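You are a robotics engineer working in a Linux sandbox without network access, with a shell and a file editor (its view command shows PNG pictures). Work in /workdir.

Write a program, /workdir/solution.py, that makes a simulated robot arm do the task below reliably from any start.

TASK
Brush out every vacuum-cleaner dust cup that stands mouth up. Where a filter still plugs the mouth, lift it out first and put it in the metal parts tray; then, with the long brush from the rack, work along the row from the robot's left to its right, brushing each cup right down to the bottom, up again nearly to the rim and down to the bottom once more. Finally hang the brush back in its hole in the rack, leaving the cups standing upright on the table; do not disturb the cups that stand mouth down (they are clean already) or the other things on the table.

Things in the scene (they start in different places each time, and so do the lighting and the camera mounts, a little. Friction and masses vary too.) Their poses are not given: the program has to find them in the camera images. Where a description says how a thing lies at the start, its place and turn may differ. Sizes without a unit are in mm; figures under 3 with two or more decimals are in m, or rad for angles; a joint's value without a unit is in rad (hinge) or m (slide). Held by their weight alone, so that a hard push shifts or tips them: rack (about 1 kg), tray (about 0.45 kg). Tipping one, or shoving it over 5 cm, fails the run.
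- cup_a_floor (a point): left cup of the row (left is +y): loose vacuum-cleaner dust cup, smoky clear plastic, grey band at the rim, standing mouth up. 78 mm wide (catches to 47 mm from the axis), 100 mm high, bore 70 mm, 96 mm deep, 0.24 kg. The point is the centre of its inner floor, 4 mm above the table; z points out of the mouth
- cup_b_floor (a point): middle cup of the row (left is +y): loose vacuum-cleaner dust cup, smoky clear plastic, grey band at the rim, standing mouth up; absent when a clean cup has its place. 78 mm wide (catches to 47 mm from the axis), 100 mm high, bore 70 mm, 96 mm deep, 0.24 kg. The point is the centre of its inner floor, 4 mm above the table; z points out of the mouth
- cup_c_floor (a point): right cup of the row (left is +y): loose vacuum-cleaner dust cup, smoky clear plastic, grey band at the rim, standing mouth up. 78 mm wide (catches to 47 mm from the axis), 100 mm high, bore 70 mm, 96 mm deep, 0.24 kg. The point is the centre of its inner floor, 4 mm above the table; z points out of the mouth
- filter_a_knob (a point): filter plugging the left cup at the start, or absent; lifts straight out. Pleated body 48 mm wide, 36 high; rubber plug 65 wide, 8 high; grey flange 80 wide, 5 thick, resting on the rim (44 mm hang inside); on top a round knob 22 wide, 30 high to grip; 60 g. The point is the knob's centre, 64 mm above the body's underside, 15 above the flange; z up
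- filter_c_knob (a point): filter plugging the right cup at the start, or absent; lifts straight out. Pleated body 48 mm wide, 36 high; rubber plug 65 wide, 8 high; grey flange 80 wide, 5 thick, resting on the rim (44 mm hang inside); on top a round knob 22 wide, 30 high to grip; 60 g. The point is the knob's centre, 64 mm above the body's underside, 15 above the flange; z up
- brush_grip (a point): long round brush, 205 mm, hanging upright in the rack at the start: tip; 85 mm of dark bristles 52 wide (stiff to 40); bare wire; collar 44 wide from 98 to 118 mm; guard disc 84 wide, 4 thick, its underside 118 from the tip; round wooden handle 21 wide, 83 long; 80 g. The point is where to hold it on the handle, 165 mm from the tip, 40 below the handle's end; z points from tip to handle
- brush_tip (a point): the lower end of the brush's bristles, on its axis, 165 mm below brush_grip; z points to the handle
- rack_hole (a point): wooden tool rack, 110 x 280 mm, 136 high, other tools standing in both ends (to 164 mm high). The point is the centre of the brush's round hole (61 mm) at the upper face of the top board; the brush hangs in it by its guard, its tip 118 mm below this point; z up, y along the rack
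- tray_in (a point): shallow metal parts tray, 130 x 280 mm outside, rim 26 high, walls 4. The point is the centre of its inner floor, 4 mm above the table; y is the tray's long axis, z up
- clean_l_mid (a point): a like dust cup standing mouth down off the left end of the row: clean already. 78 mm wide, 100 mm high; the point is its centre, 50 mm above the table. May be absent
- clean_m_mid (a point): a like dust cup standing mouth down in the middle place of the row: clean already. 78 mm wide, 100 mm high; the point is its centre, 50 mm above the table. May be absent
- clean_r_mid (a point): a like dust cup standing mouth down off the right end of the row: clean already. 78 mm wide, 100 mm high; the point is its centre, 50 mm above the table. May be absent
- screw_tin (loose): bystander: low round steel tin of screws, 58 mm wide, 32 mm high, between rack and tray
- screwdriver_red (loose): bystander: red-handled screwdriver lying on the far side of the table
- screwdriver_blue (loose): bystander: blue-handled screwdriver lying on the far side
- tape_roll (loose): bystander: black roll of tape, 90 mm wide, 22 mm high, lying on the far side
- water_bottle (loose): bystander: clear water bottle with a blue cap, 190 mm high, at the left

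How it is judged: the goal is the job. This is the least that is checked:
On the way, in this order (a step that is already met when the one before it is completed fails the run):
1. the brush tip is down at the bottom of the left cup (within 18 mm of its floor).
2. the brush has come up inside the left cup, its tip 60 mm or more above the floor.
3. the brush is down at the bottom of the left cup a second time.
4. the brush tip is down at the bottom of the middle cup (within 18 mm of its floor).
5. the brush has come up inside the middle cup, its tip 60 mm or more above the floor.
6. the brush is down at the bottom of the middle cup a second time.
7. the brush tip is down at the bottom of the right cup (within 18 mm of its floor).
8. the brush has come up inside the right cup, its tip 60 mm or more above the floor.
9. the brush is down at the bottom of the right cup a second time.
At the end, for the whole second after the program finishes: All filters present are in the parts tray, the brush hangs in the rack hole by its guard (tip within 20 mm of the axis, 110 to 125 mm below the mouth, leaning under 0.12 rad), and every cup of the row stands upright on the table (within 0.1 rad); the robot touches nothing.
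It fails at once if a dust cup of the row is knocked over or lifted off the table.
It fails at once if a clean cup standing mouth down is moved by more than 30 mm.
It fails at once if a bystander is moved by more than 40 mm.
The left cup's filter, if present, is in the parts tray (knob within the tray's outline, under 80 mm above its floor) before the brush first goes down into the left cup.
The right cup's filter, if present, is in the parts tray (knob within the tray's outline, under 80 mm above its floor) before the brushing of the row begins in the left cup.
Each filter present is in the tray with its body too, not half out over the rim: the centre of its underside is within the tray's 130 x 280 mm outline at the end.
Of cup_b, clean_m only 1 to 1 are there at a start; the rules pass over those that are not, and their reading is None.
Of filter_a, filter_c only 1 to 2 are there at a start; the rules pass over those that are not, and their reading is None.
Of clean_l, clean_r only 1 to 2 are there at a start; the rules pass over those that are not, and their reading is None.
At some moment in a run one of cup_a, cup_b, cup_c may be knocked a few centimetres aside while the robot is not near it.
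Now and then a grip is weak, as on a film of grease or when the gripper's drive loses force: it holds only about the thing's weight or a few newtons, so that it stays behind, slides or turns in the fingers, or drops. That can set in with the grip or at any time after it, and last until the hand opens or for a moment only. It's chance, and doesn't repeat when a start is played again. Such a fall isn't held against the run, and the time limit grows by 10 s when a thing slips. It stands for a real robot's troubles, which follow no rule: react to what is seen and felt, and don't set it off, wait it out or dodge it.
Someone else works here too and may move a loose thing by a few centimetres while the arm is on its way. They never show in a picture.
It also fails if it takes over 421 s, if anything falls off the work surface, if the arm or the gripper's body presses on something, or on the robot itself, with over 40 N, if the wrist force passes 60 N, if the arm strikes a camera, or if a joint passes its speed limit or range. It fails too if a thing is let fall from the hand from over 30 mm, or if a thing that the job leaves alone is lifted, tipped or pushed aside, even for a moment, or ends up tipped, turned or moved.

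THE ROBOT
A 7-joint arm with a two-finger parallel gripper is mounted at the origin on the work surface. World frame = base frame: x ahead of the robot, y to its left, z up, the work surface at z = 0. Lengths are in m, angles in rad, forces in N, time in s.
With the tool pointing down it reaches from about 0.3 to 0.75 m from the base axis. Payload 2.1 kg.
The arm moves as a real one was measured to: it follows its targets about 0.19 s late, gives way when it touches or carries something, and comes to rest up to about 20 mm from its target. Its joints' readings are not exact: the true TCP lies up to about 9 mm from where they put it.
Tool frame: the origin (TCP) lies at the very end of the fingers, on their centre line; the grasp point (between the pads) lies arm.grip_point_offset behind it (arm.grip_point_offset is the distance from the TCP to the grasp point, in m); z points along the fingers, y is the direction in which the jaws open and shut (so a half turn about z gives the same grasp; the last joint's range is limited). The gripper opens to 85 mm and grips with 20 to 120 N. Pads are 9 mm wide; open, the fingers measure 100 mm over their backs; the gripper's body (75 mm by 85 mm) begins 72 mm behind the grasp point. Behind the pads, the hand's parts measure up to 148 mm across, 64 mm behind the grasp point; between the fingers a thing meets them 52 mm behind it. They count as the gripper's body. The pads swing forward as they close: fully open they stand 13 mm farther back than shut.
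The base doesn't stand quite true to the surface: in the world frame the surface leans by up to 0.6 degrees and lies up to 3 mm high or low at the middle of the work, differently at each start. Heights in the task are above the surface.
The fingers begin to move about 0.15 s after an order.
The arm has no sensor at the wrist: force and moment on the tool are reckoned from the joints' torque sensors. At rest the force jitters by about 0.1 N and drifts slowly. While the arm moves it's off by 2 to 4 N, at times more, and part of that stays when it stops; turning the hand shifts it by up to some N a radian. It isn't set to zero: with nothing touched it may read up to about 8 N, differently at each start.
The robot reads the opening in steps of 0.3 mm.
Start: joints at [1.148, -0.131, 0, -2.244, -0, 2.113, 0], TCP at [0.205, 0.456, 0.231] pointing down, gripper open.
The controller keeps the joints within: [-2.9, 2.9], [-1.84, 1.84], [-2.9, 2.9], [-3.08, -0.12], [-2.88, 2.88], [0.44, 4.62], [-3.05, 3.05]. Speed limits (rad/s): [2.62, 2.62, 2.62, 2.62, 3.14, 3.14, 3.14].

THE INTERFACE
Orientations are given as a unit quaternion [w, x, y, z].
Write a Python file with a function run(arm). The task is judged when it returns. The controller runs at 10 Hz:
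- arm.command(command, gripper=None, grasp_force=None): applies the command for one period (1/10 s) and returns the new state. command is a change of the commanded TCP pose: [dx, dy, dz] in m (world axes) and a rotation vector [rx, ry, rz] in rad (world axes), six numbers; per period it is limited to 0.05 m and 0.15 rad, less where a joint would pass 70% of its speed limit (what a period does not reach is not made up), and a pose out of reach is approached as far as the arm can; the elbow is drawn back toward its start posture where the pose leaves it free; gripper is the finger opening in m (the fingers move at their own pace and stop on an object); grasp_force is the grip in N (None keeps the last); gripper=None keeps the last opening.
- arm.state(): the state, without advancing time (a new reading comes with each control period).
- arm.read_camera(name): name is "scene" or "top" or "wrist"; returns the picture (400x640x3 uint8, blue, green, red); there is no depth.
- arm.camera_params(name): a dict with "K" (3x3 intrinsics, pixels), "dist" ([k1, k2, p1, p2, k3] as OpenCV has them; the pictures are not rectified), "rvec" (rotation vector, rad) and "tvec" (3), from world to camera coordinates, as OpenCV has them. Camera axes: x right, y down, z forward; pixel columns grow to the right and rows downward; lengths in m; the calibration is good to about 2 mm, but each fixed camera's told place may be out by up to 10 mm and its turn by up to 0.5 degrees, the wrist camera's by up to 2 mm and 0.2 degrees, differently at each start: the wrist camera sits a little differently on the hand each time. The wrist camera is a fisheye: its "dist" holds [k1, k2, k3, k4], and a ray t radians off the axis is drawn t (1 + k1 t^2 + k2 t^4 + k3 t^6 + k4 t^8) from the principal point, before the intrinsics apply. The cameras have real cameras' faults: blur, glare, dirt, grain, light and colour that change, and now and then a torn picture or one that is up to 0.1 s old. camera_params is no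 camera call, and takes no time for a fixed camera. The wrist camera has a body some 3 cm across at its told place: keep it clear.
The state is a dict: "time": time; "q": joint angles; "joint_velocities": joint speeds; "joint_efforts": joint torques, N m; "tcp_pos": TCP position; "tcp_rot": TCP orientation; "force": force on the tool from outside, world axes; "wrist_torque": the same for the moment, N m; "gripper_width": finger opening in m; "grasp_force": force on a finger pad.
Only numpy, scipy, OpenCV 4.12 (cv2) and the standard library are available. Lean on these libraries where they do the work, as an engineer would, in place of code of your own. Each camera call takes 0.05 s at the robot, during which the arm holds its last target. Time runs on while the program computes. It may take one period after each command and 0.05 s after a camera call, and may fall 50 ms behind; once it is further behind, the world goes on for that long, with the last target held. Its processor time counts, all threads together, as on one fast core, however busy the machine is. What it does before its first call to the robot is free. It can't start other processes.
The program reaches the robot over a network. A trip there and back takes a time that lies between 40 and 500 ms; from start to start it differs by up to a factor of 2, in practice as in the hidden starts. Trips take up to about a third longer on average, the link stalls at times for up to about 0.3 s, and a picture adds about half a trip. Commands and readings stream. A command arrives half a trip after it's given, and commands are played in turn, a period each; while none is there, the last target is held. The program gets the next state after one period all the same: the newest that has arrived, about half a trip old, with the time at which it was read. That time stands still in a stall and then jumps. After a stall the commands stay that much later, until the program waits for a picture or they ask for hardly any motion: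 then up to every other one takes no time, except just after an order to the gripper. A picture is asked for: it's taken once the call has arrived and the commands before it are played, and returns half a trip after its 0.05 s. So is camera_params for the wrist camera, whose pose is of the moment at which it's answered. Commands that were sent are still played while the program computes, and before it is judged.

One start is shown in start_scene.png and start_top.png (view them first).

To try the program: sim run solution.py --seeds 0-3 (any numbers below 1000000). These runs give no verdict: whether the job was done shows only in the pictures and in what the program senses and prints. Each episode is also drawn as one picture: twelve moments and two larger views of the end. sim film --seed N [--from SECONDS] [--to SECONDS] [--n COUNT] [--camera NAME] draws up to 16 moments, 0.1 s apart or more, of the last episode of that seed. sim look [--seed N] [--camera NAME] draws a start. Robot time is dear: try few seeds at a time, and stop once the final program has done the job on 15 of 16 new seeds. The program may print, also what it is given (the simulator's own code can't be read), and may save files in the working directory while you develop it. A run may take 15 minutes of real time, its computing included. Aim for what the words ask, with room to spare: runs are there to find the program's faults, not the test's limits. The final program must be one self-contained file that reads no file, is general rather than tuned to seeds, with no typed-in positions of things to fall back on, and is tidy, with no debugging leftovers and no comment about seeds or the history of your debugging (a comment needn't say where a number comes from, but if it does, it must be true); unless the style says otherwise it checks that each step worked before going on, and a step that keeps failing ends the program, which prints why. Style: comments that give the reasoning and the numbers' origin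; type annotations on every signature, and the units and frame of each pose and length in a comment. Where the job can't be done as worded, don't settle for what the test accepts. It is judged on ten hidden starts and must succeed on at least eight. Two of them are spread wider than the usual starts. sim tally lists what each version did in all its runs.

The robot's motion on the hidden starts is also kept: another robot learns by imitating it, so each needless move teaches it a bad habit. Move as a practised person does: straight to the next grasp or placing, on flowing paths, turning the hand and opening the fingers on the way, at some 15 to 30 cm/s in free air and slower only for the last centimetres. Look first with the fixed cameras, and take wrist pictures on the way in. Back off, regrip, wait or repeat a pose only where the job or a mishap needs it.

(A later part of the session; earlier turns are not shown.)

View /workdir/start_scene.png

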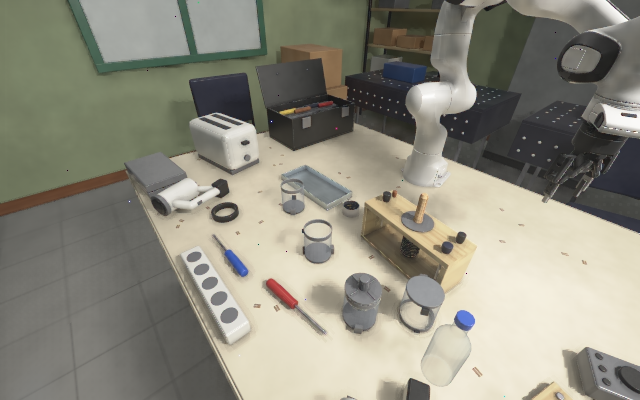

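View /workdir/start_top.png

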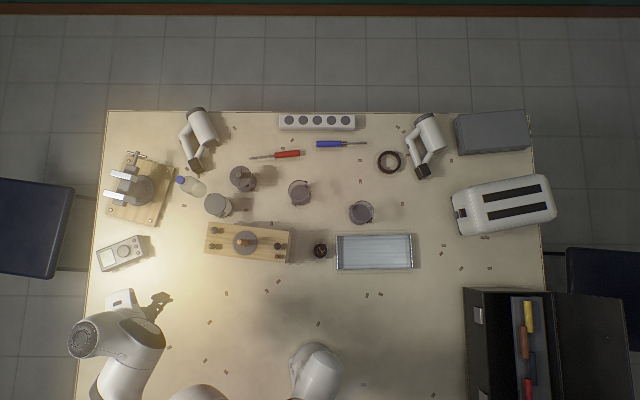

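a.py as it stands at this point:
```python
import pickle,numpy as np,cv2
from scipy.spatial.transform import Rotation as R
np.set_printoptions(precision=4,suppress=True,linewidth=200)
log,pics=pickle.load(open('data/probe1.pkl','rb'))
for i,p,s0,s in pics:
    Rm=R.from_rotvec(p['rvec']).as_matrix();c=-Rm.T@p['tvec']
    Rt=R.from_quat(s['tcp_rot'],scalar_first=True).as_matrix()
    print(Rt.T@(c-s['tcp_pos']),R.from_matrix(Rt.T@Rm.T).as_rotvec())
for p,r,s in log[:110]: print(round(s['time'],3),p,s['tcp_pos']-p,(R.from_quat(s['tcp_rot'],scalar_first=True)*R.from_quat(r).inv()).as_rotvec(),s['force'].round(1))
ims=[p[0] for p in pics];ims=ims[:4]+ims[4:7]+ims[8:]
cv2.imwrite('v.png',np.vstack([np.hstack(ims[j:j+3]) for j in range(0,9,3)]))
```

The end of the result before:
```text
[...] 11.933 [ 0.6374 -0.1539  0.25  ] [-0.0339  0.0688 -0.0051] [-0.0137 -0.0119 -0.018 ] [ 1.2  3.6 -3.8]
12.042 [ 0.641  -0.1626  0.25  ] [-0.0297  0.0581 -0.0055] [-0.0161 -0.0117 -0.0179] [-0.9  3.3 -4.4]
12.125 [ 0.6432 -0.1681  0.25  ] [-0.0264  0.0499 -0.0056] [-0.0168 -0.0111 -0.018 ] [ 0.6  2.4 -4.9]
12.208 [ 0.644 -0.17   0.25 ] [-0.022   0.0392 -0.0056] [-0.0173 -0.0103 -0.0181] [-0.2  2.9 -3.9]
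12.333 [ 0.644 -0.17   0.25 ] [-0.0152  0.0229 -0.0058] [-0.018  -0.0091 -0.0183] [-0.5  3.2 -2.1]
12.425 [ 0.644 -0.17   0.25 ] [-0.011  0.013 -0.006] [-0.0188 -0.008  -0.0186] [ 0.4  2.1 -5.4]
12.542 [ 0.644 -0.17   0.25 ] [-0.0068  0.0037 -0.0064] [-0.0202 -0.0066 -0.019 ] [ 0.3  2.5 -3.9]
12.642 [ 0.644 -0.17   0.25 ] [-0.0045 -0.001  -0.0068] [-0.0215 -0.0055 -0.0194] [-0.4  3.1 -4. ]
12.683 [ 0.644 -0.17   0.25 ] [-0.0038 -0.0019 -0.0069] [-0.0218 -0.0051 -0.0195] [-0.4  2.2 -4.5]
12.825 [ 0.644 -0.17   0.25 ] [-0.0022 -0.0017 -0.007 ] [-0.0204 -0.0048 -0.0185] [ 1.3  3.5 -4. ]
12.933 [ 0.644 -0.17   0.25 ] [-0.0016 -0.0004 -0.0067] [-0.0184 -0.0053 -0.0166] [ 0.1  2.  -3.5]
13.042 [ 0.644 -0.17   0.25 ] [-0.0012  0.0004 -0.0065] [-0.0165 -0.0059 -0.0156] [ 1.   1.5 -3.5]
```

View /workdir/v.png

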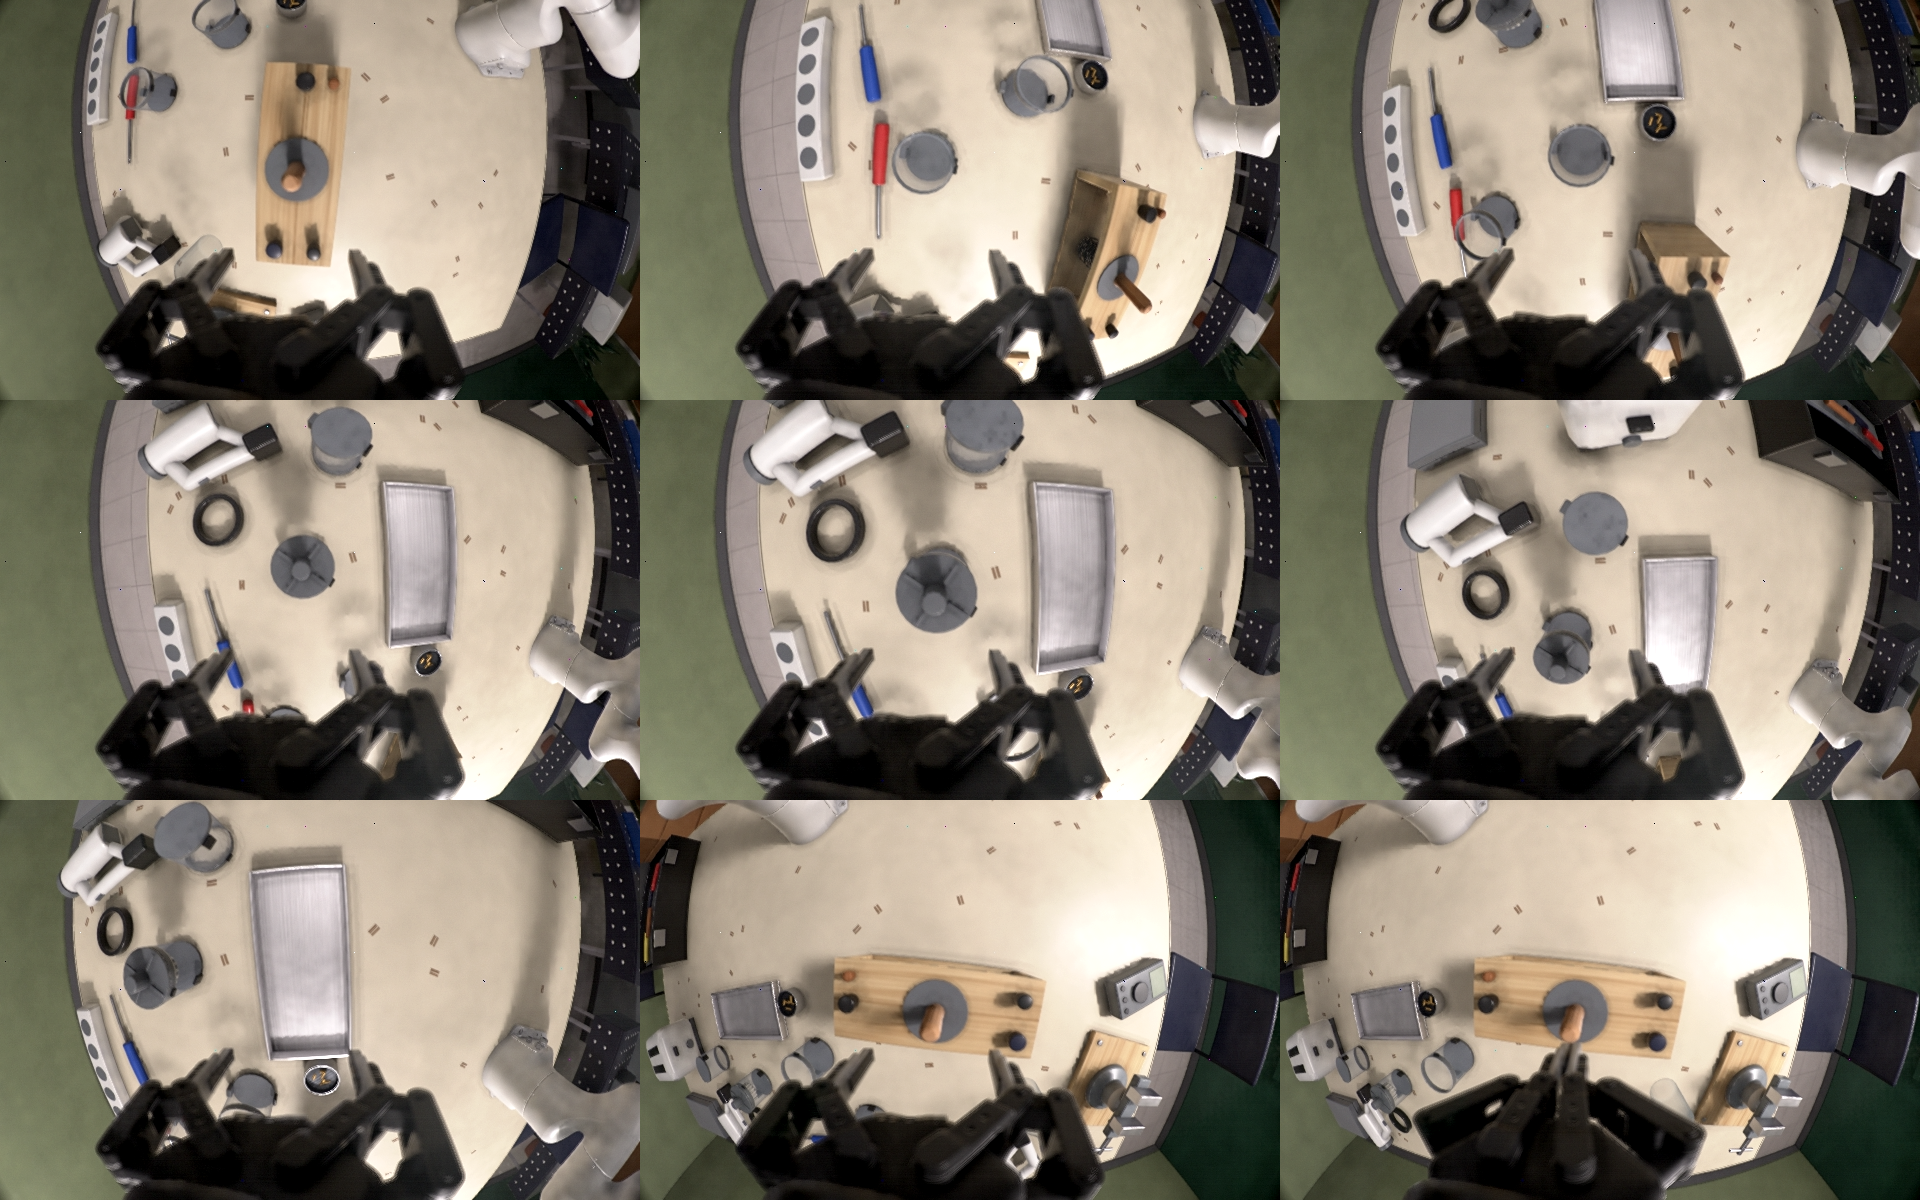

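```bash
cd /workdir; cat > a.py <<'E'
import pickle,numpy as np,cv2
from scipy.spatial.transform import Rotation as R
np.set_printoptions(precision=4,suppress=True,linewidth=220)
log,pics=pickle.load(open('data/probe1.pkl','rb'))
DH=[(0,.333,0),(0,0,-1),(0,.316,1),(.0825,0,1),(-.0825,.384,-1),(0,0,1),(.088,0,1)]
def fk(q):
    T=np.eye(4)
    for (a,d,al),t in zip(DH,q):
        A=np.eye(4);A[:3,:3]=R.from_euler('XZ',[al*np.pi/2,t]).as_matrix();A[:3,3]=[a,-al*d,d*(al==0)];T=T@A
    return T
for p,r,s in log[::60]:
    T=fk(s['q']);print(T[:3,:3].T@(s['tcp_pos']-T[:3,3]),R.from_matrix(T[:3,:3].T@R.from_quat(s['tcp_rot'],scalar_first=True).as_matrix()).as_rotvec())
for p,r,s in log[20:140:2]: print(round(s['time'],2),s['q'].round(3),s['joint_velocities'].round(3))
E
python3 a.py
```

```text
[-0.     -0.      0.2984] [ 0. -0.  0.]
[ 0.     -0.      0.2984] [0. 0. 0.]
[ 0.     -0.      0.2984] [-0.  0.  0.]
[0.     0.     0.2984] [-0.  0. -0.]
[-0.     -0.      0.2984] [ 0. -0. -0.]
[-0.     -0.      0.2984] [ 0. -0. -0.]
1.99 [ 0.926 -0.127 -0.227 -2.077 -0.016  1.971 -0.831] [-0.096  0.071  0.     0.107  0.    -0.047 -0.198]
2.16 [ 0.917 -0.118 -0.227 -2.065 -0.016  1.967 -0.85 ] [-0.016  0.035  0.     0.033  0.001 -0.011 -0.044]
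2.38 [ 0.91  -0.115 -0.221 -2.062 -0.016  1.966 -0.853] [-0.056  0.005  0.06   0.002  0.    -0.001 -0.004]
2.55 [ 0.899 -0.114 -0.209 -2.062 -0.016  1.965 -0.854] [-0.067  0.     0.067  0.001  0.001 -0.002 -0.003]
3.54 [ 0.861 -0.114 -0.172 -2.062 -0.016  1.965 -0.856] [-0. -0.  0. -0. -0.  0.  0.]
3.74 [ 0.861 -0.114 -0.172 -2.062 -0.016  1.965 -0.856] [-0. -0. -0. -0. -0. -0.  0.]
3.93 [ 0.856 -0.113 -0.169 -2.062 -0.016  1.965 -0.859] [-0.05   0.015  0.017  0.013  0.    -0.    -0.039]
4.12 [ 0.842 -0.107 -0.169 -2.057 -0.016  1.965 -0.872] [-0.099  0.052 -0.001  0.043  0.001 -0.    -0.105]
4.33 [ 0.81  -0.088 -0.169 -2.041 -0.016  1.965 -0.905] [-0.201  0.132 -0.002  0.113 -0.001  0.001 -0.21 ]
4.51 [ 0.774 -0.059 -0.174 -2.015 -0.016  1.965 -0.948] [-0.201  0.202 -0.069  0.177 -0.    -0.    -0.275]
4.73 [ 0.726 -0.004 -0.192 -1.966 -0.013  1.965 -1.016] [-0.226  0.282 -0.091  0.264  0.045 -0.    -0.333]
4.94 [ 0.676  0.061 -0.209 -1.903  0.001  1.965 -1.088] [-0.251  0.344 -0.073  0.34   0.084  0.    -0.349]
5.15 [ 0.621  0.138 -0.22  -1.825  0.02   1.965 -1.159] [-0.271  0.388 -0.039  0.404  0.096 -0.    -0.331]
5.35 [ 0.565  0.217 -0.224 -1.739  0.039  1.964 -1.221] [-0.273  0.407 -0.004  0.452  0.091 -0.028 -0.287]
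5.55 [ 0.513  0.298 -0.224 -1.644  0.055  1.949 -1.273] [-0.239  0.393 -0.001  0.483  0.074 -0.106 -0.232]
5.72 [ 0.475  0.363 -0.224 -1.561  0.067  1.929 -1.308] [-0.198  0.354  0.     0.458  0.053 -0.121 -0.176]
5.95 [ 0.432  0.432 -0.214 -1.469  0.073  1.903 -1.337] [-0.168  0.252  0.068  0.344  0.007 -0.1   -0.081]
6.12 [ 0.408  0.466 -0.201 -1.422  0.073  1.889 -1.345] [-0.106  0.132  0.079  0.187 -0.    -0.055 -0.02 ]
6.31 [ 0.393  0.48  -0.187 -1.401  0.073  1.883 -1.346] [-0.056  0.026  0.075  0.053  0.001 -0.021 -0.   ]
6.54 [ 0.382  0.481 -0.171 -1.396  0.073  1.88  -1.346] [-0.05  -0.     0.064  0.013 -0.    -0.005 -0.   ]
6.75 [ 0.371  0.481 -0.158 -1.394  0.073  1.88  -1.346] [-0.049 -0.     0.058  0.002  0.     0.    -0.   ]
7.65 [ 0.35   0.481 -0.133 -1.393  0.073  1.88  -1.346] [ 0.     0.     0.     0.     0.    -0.    -0.001]
7.84 [ 0.349  0.481 -0.132 -1.393  0.072  1.88  -1.346] [-0.017 -0.     0.018  0.    -0.017 -0.    -0.   ]
8.05 [ 0.341  0.477 -0.129 -1.402  0.065  1.88  -1.346] [-0.054 -0.105  0.007 -0.194 -0.041  0.     0.   ]
8.24 [ 0.327  0.425 -0.128 -1.483  0.056  1.89  -1.353] [-0.09  -0.431 -0.002 -0.631 -0.052  0.155 -0.084]
8.45 [ 0.309  0.324 -0.128 -1.623  0.046  1.925 -1.372] [-0.089 -0.539 -0.002 -0.741 -0.058  0.191 -0.097]
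8.64 [ 0.289  0.217 -0.128 -1.769  0.034  1.961 -1.393] [-0.11  -0.56  -0.001 -0.749 -0.058  0.175 -0.111]
8.85 [ 0.267  0.111 -0.128 -1.908  0.024  1.992 -1.414] [-0.088 -0.428 -0.001 -0.547 -0.04   0.118 -0.083]
9.03 [ 0.257  0.052 -0.128 -1.982  0.019  2.009 -1.424] [-0.026 -0.206  0.    -0.259 -0.013  0.066 -0.028]
9.25 [ 0.254  0.032 -0.127 -2.009  0.018  2.018 -1.426] [-0.015 -0.012  0.027 -0.035 -0.     0.025  0.   ]
9.43 [ 0.25   0.032 -0.121 -2.012  0.018  2.021 -1.426] [-0.03  -0.     0.034 -0.007 -0.002  0.008 -0.   ]
9.65 [ 0.243  0.032 -0.114 -2.012  0.018  2.021 -1.426] [-0.033  0.     0.031  0.     0.     0.    -0.   ]
10.53 [ 0.229  0.032 -0.1   -2.012  0.017  2.021 -1.426] [ 0. -0.  0. -0. -0. -0. -0.]
10.71 [ 0.229  0.032 -0.1   -2.012  0.017  2.021 -1.426] [-0.011  0.     0.005  0.    -0.003  0.002 -0.002]
10.93 [ 0.221  0.032 -0.099 -2.012  0.017  2.022 -1.433] [-0.077  0.    -0.001  0.001 -0.003  0.01  -0.084]
11.11 [ 0.198  0.032 -0.099 -2.012  0.017  2.025 -1.457] [-0.181 -0.    -0.002 -0.    -0.001  0.02  -0.189]
11.34 [ 0.154  0.037 -0.111 -2.004  0.017  2.027 -1.515] [-0.197  0.081 -0.096  0.118  0.    -0.001 -0.294]
11.53 [ 0.113  0.065 -0.131 -1.968  0.017  2.027 -1.575] [-0.22   0.204 -0.106  0.246  0.    -0.    -0.329]
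11.72 [ 0.069  0.112 -0.149 -1.913  0.017  2.027 -1.638] [-0.237  0.274 -0.087  0.323  0.001 -0.001 -0.326]
11.93 [ 0.017  0.172 -0.163 -1.839  0.017  2.023 -1.703] [-0.244  0.303 -0.054  0.387  0.029 -0.075 -0.301]
12.12 [-0.029  0.23  -0.169 -1.762  0.026  2.003 -1.757] [-0.234  0.297 -0.02   0.407  0.051 -0.12  -0.257]
12.33 [-0.074  0.288 -0.17  -1.681  0.035  1.978 -1.802] [-0.18   0.254 -0.001  0.355  0.035 -0.112 -0.175]
12.54 [-0.102  0.332 -0.17  -1.62   0.04   1.958 -1.829] [-0.089  0.154 -0.001  0.215  0.009 -0.07  -0.078]
12.68 [-0.11   0.347 -0.169 -1.598  0.04   1.951 -1.835] [-0.042  0.069  0.024  0.097  0.    -0.033 -0.014]
12.93 [-0.12   0.353 -0.157 -1.588  0.04   1.947 -1.836] [-0.037  0.     0.055  0.012  0.    -0.009  0.   ]
13.14 [-0.129  0.353 -0.146 -1.587  0.04   1.946 -1.836] [-0.046  0.001  0.05   0.002 -0.    -0.001 -0.   ]
13.99 [-0.152  0.353 -0.121 -1.586  0.04   1.946 -1.836] [-0.001  0.001  0.001  0.     0.    -0.     0.001]
14.2 [-0.152  0.353 -0.121 -1.586  0.04   1.946 -1.836] [-0.    -0.     0.    -0.    -0.001  0.    -0.   ]
14.43 [-0.156  0.356 -0.118 -1.586  0.04   1.946 -1.836] [-0.042  0.051  0.025 -0.     0.001  0.001  0.   ]
14.63 [-0.166  0.375 -0.114 -1.586  0.04   1.949 -1.837] [-0.063  0.132  0.019 -0.021  0.001  0.108 -0.033]
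14.83 [-0.181  0.407 -0.109 -1.603  0.04   1.994 -1.848] [-0.081  0.183  0.024 -0.115  0.001  0.272 -0.06 ]
15.0 [-0.193  0.435 -0.105 -1.618  0.04   2.032 -1.856] [-0.061  0.13   0.029 -0.054 -0.     0.155 -0.032]
15.22 [-0.202  0.446 -0.098 -1.621  0.04   2.044 -1.858] [-0.018  0.002  0.027 -0.     0.     0.024 -0.   ]
15.43 [-0.205  0.446 -0.092 -1.621  0.04   2.046 -1.858] [-0.02   0.001  0.027 -0.001 -0.     0.001  0.   ]
15.63 [-0.21   0.446 -0.086 -1.621  0.04   2.046 -1.858] [-0.024 -0.     0.025  0.    -0.     0.002  0.   ]
16.48 [-0.22   0.446 -0.075 -1.621  0.04   2.047 -1.858] [-0.001  0.     0.001  0.     0.    -0.    -0.001]
16.73 [-0.22   0.446 -0.075 -1.621  0.04   2.047 -1.858] [-0.007  0.     0.002 -0.001 -0.     0.    -0.   ]
16.9 [-0.227  0.445 -0.075 -1.621  0.04   2.047 -1.862] [-0.082 -0.022  0.     0.    -0.005  0.    -0.083]
17.12 [-0.263  0.43  -0.075 -1.619  0.04   2.046 -1.898] [-0.237 -0.105 -0.002  0.04  -0.001 -0.055 -0.236]
17.32 [-0.317  0.407 -0.078 -1.599  0.04   2.011 -1.953] [-0.247 -0.106 -0.039  0.138  0.003 -0.228 -0.277]
```

```bash
cd /workdir; cat > fit.py <<'E'
import pickle,numpy as np
from scipy.spatial.transform import Rotation as R
from scipy.optimize import least_squares
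np.set_printoptions(precision=4,suppress=True,linewidth=220)
log,pics=pickle.load(open('data/probe1.pkl','rb'))
DH=[(0,.333,0),(0,0,-1),(0,.316,1),(.0825,0,1),(-.0825,.384,-1),(0,0,1),(.088,0,1)]
def fk(q):
    T=np.eye(4);Z=[];O=[]
    for (a,d,al),t in zip(DH,q):
        c,s=np.cos(t),np.sin(t);ca=1-abs(al)
        T=T@np.array([[c,-s,0,a],[s*ca,c*ca,-al,-al*d],[s*al,c*al,ca,ca*d],[0,0,0,1]]);Z.append(T[:3,2]);O.append(T[:3,3])
    p=T[:3,3]+.2984*T[:3,2];Z=np.array(Z)
    return p,T[:3,:3],np.vstack([np.cross(Z,p-np.array(O)).T,Z.T])
q0=np.array([1.148,-0.131,0,-2.244,0,2.113,0])
def ik(g):
    q=q0.copy();out=[]
    for p,r,s in log:
        for it in range(3):
            P,Rm,J=fk(q);e=np.r_[p-P,(R.from_quat(r)*R.from_matrix(Rm).inv()).as_rotvec()];Ji=np.linalg.pinv(J)
            q=q+Ji@e+(g*(np.eye(7)-Ji@J)@(q0-q) if it==0 else 0)
        out.append(q)
    return np.array(out)
t=np.array([s['time'] for _,_,s in log]);Q=np.array([s['q'] for _,_,s in log]);V=np.array([s['joint_velocities'] for _,_,s in log])
seg=np.r_[0,np.cumsum(np.diff(t)>0.3)];k=np.arange(len(t));T=np.zeros_like(t)
for i in np.unique(seg): m=seg==i;T[m]=0.1*k[m]+np.median(t[m]-0.1*k[m])
for g in [0.03,0.05,0.07,0.1,0.15]:
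    Qc=ik(g);res=[]
    for j in range(7):
        best=None
        for lag in np.arange(0.2,0.55,0.02):
            e=Q[:,j]-np.interp(t-lag,T,Qc[:,j]);m=abs(V[:,j])>0.015
            A=np.c_[np.sign(V[:,j]),V[:,j],np.ones(len(t))][m]
            x=np.linalg.lstsq(A,e[m],rcond=None)[0];r=np.std(A@x-e[m])
            if best is None or r<best[0]:best=(r,lag,*x)
        res.append(best)
    print(g);print(np.array(res))
E
python3 fit.py
```

```text
0.03
[[ 0.148   0.2     0.0043 -1.2581 -0.3519]
 [ 0.0238  0.36   -0.0413 -0.135   0.0087]
 [ 0.1448  0.2     0.0015  0.8297  0.3355]
 [ 0.0102  0.38   -0.0166 -0.1749 -0.0052]
 [ 0.1213  0.2     0.0047 -0.2409  0.0292]
 [ 0.0099  0.38   -0.0338 -0.1057  0.0133]
 [ 0.0551  0.32   -0.1063 -0.2088 -0.0643]]
0.05
[[ 0.1712  0.2    -0.005  -1.3488 -0.3667]
 [ 0.0273  0.38   -0.0484 -0.095   0.0139]
 [ 0.1747  0.2    -0.0056  0.9328  0.3486]
 [ 0.01    0.38   -0.0167 -0.1746 -0.0053]
 [ 0.1237  0.2     0.0083 -0.2557  0.0384]
 [ 0.0108  0.4    -0.036  -0.0768  0.0136]
 [ 0.057   0.32   -0.1079 -0.2278 -0.0741]]
0.07
[[ 0.1851  0.2    -0.0077 -1.3866 -0.3721]
 [ 0.03    0.38   -0.053  -0.0814  0.0171]
 [ 0.1918  0.2    -0.0043  0.928   0.3535]
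 [ 0.01    0.38   -0.0168 -0.1743 -0.0054]
 [ 0.1229  0.2     0.0099 -0.2607  0.0426]
 [ 0.0117  0.4    -0.0371 -0.0727  0.0139]
 [ 0.0577  0.34   -0.1075 -0.2227 -0.0794]]
0.1
[[ 0.1964  0.2    -0.0092 -1.4193 -0.3761]
 [ 0.0329  0.38   -0.0573 -0.0682  0.0202]
 [ 0.2067  0.2    -0.0007  0.8996  0.3567]
 [ 0.0099  0.38   -0.0169 -0.1739 -0.0054]
 [ 0.1207  0.2     0.0124 -0.2731  0.0464]
 [ 0.0127  0.4    -0.0378 -0.0705  0.0142]
 [ 0.0581  0.34   -0.1076 -0.2341 -0.0841]]
0.15
[[ 0.2048  0.2    -0.0101 -1.4588 -0.3797]
 [ 0.0361  0.38   -0.061  -0.0561  0.0231]
 [ 0.219   0.2     0.0048  0.8672  0.359 ]
 [ 0.0098  0.38   -0.017  -0.1735 -0.0055]
 [ 0.1176  0.2     0.0164 -0.2939  0.0504]
 [ 0.0135  0.4    -0.038  -0.0701  0.0145]
 [ 0.0584  0.36   -0.1075 -0.2238 -0.0884]]
```

```bash
cd /workdir; sed -i 's/@(q0-q) if/@((q0-q)*np.array([0,0,1,0,0,0,0])) if/; s/\[0.03,0.05,0.07,0.1,0.15\]/[0.04,0.05,0.06,0.08]/' fit.py; python3 fit.py
```

```text
0.04
[[ 0.0546  0.3     0.0827 -0.2287  0.0273]
 [ 0.0092  0.42   -0.0154 -0.128   0.008 ]
 [ 0.0778  0.54    0.0936 -0.639  -0.0271]
 [ 0.0107  0.38   -0.0172 -0.1731 -0.0039]
 [ 0.0112  0.2    -0.0239 -0.2054 -0.0221]
 [ 0.0079  0.4    -0.0292 -0.1042  0.0081]
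 [ 0.0259  0.54   -0.0301  0.025  -0.0094]]
0.05
[[ 0.0358  0.38    0.0473 -0.0974  0.0241]
 [ 0.0091  0.44   -0.0155 -0.1068  0.0085]
 [ 0.0522  0.54    0.0559 -0.3916 -0.0263]
 [ 0.0106  0.38   -0.0172 -0.173  -0.0038]
 [ 0.0069  0.2    -0.0209 -0.2473 -0.0149]
 [ 0.0078  0.4    -0.0293 -0.1038  0.0078]
 [ 0.0237  0.54   -0.0273  0.0228 -0.0112]]
0.06
[[ 0.0215  0.44    0.0197 -0.0103  0.0191]
 [ 0.0092  0.44   -0.0156 -0.1062  0.0087]
 [ 0.031   0.54    0.0268 -0.1934 -0.023 ]
 [ 0.0106  0.38   -0.0172 -0.1728 -0.0037]
 [ 0.0043  0.24   -0.0188 -0.2301 -0.0088]
 [ 0.0077  0.4    -0.0292 -0.1037  0.0076]
 [ 0.0223  0.54   -0.0257  0.0209 -0.0131]]
0.08
[[ 0.007   0.42   -0.0187 -0.0124  0.0095]
 [ 0.0096  0.44   -0.0158 -0.1053  0.0087]
 [ 0.0086  0.44   -0.0132 -0.0138 -0.0155]
 [ 0.0105  0.38   -0.0172 -0.1727 -0.0036]
 [ 0.0034  0.4    -0.016  -0.1101  0.0007]
 [ 0.0076  0.4    -0.0292 -0.1036  0.0074]
 [ 0.0209  0.46   -0.0249 -0.0608 -0.0164]]
```

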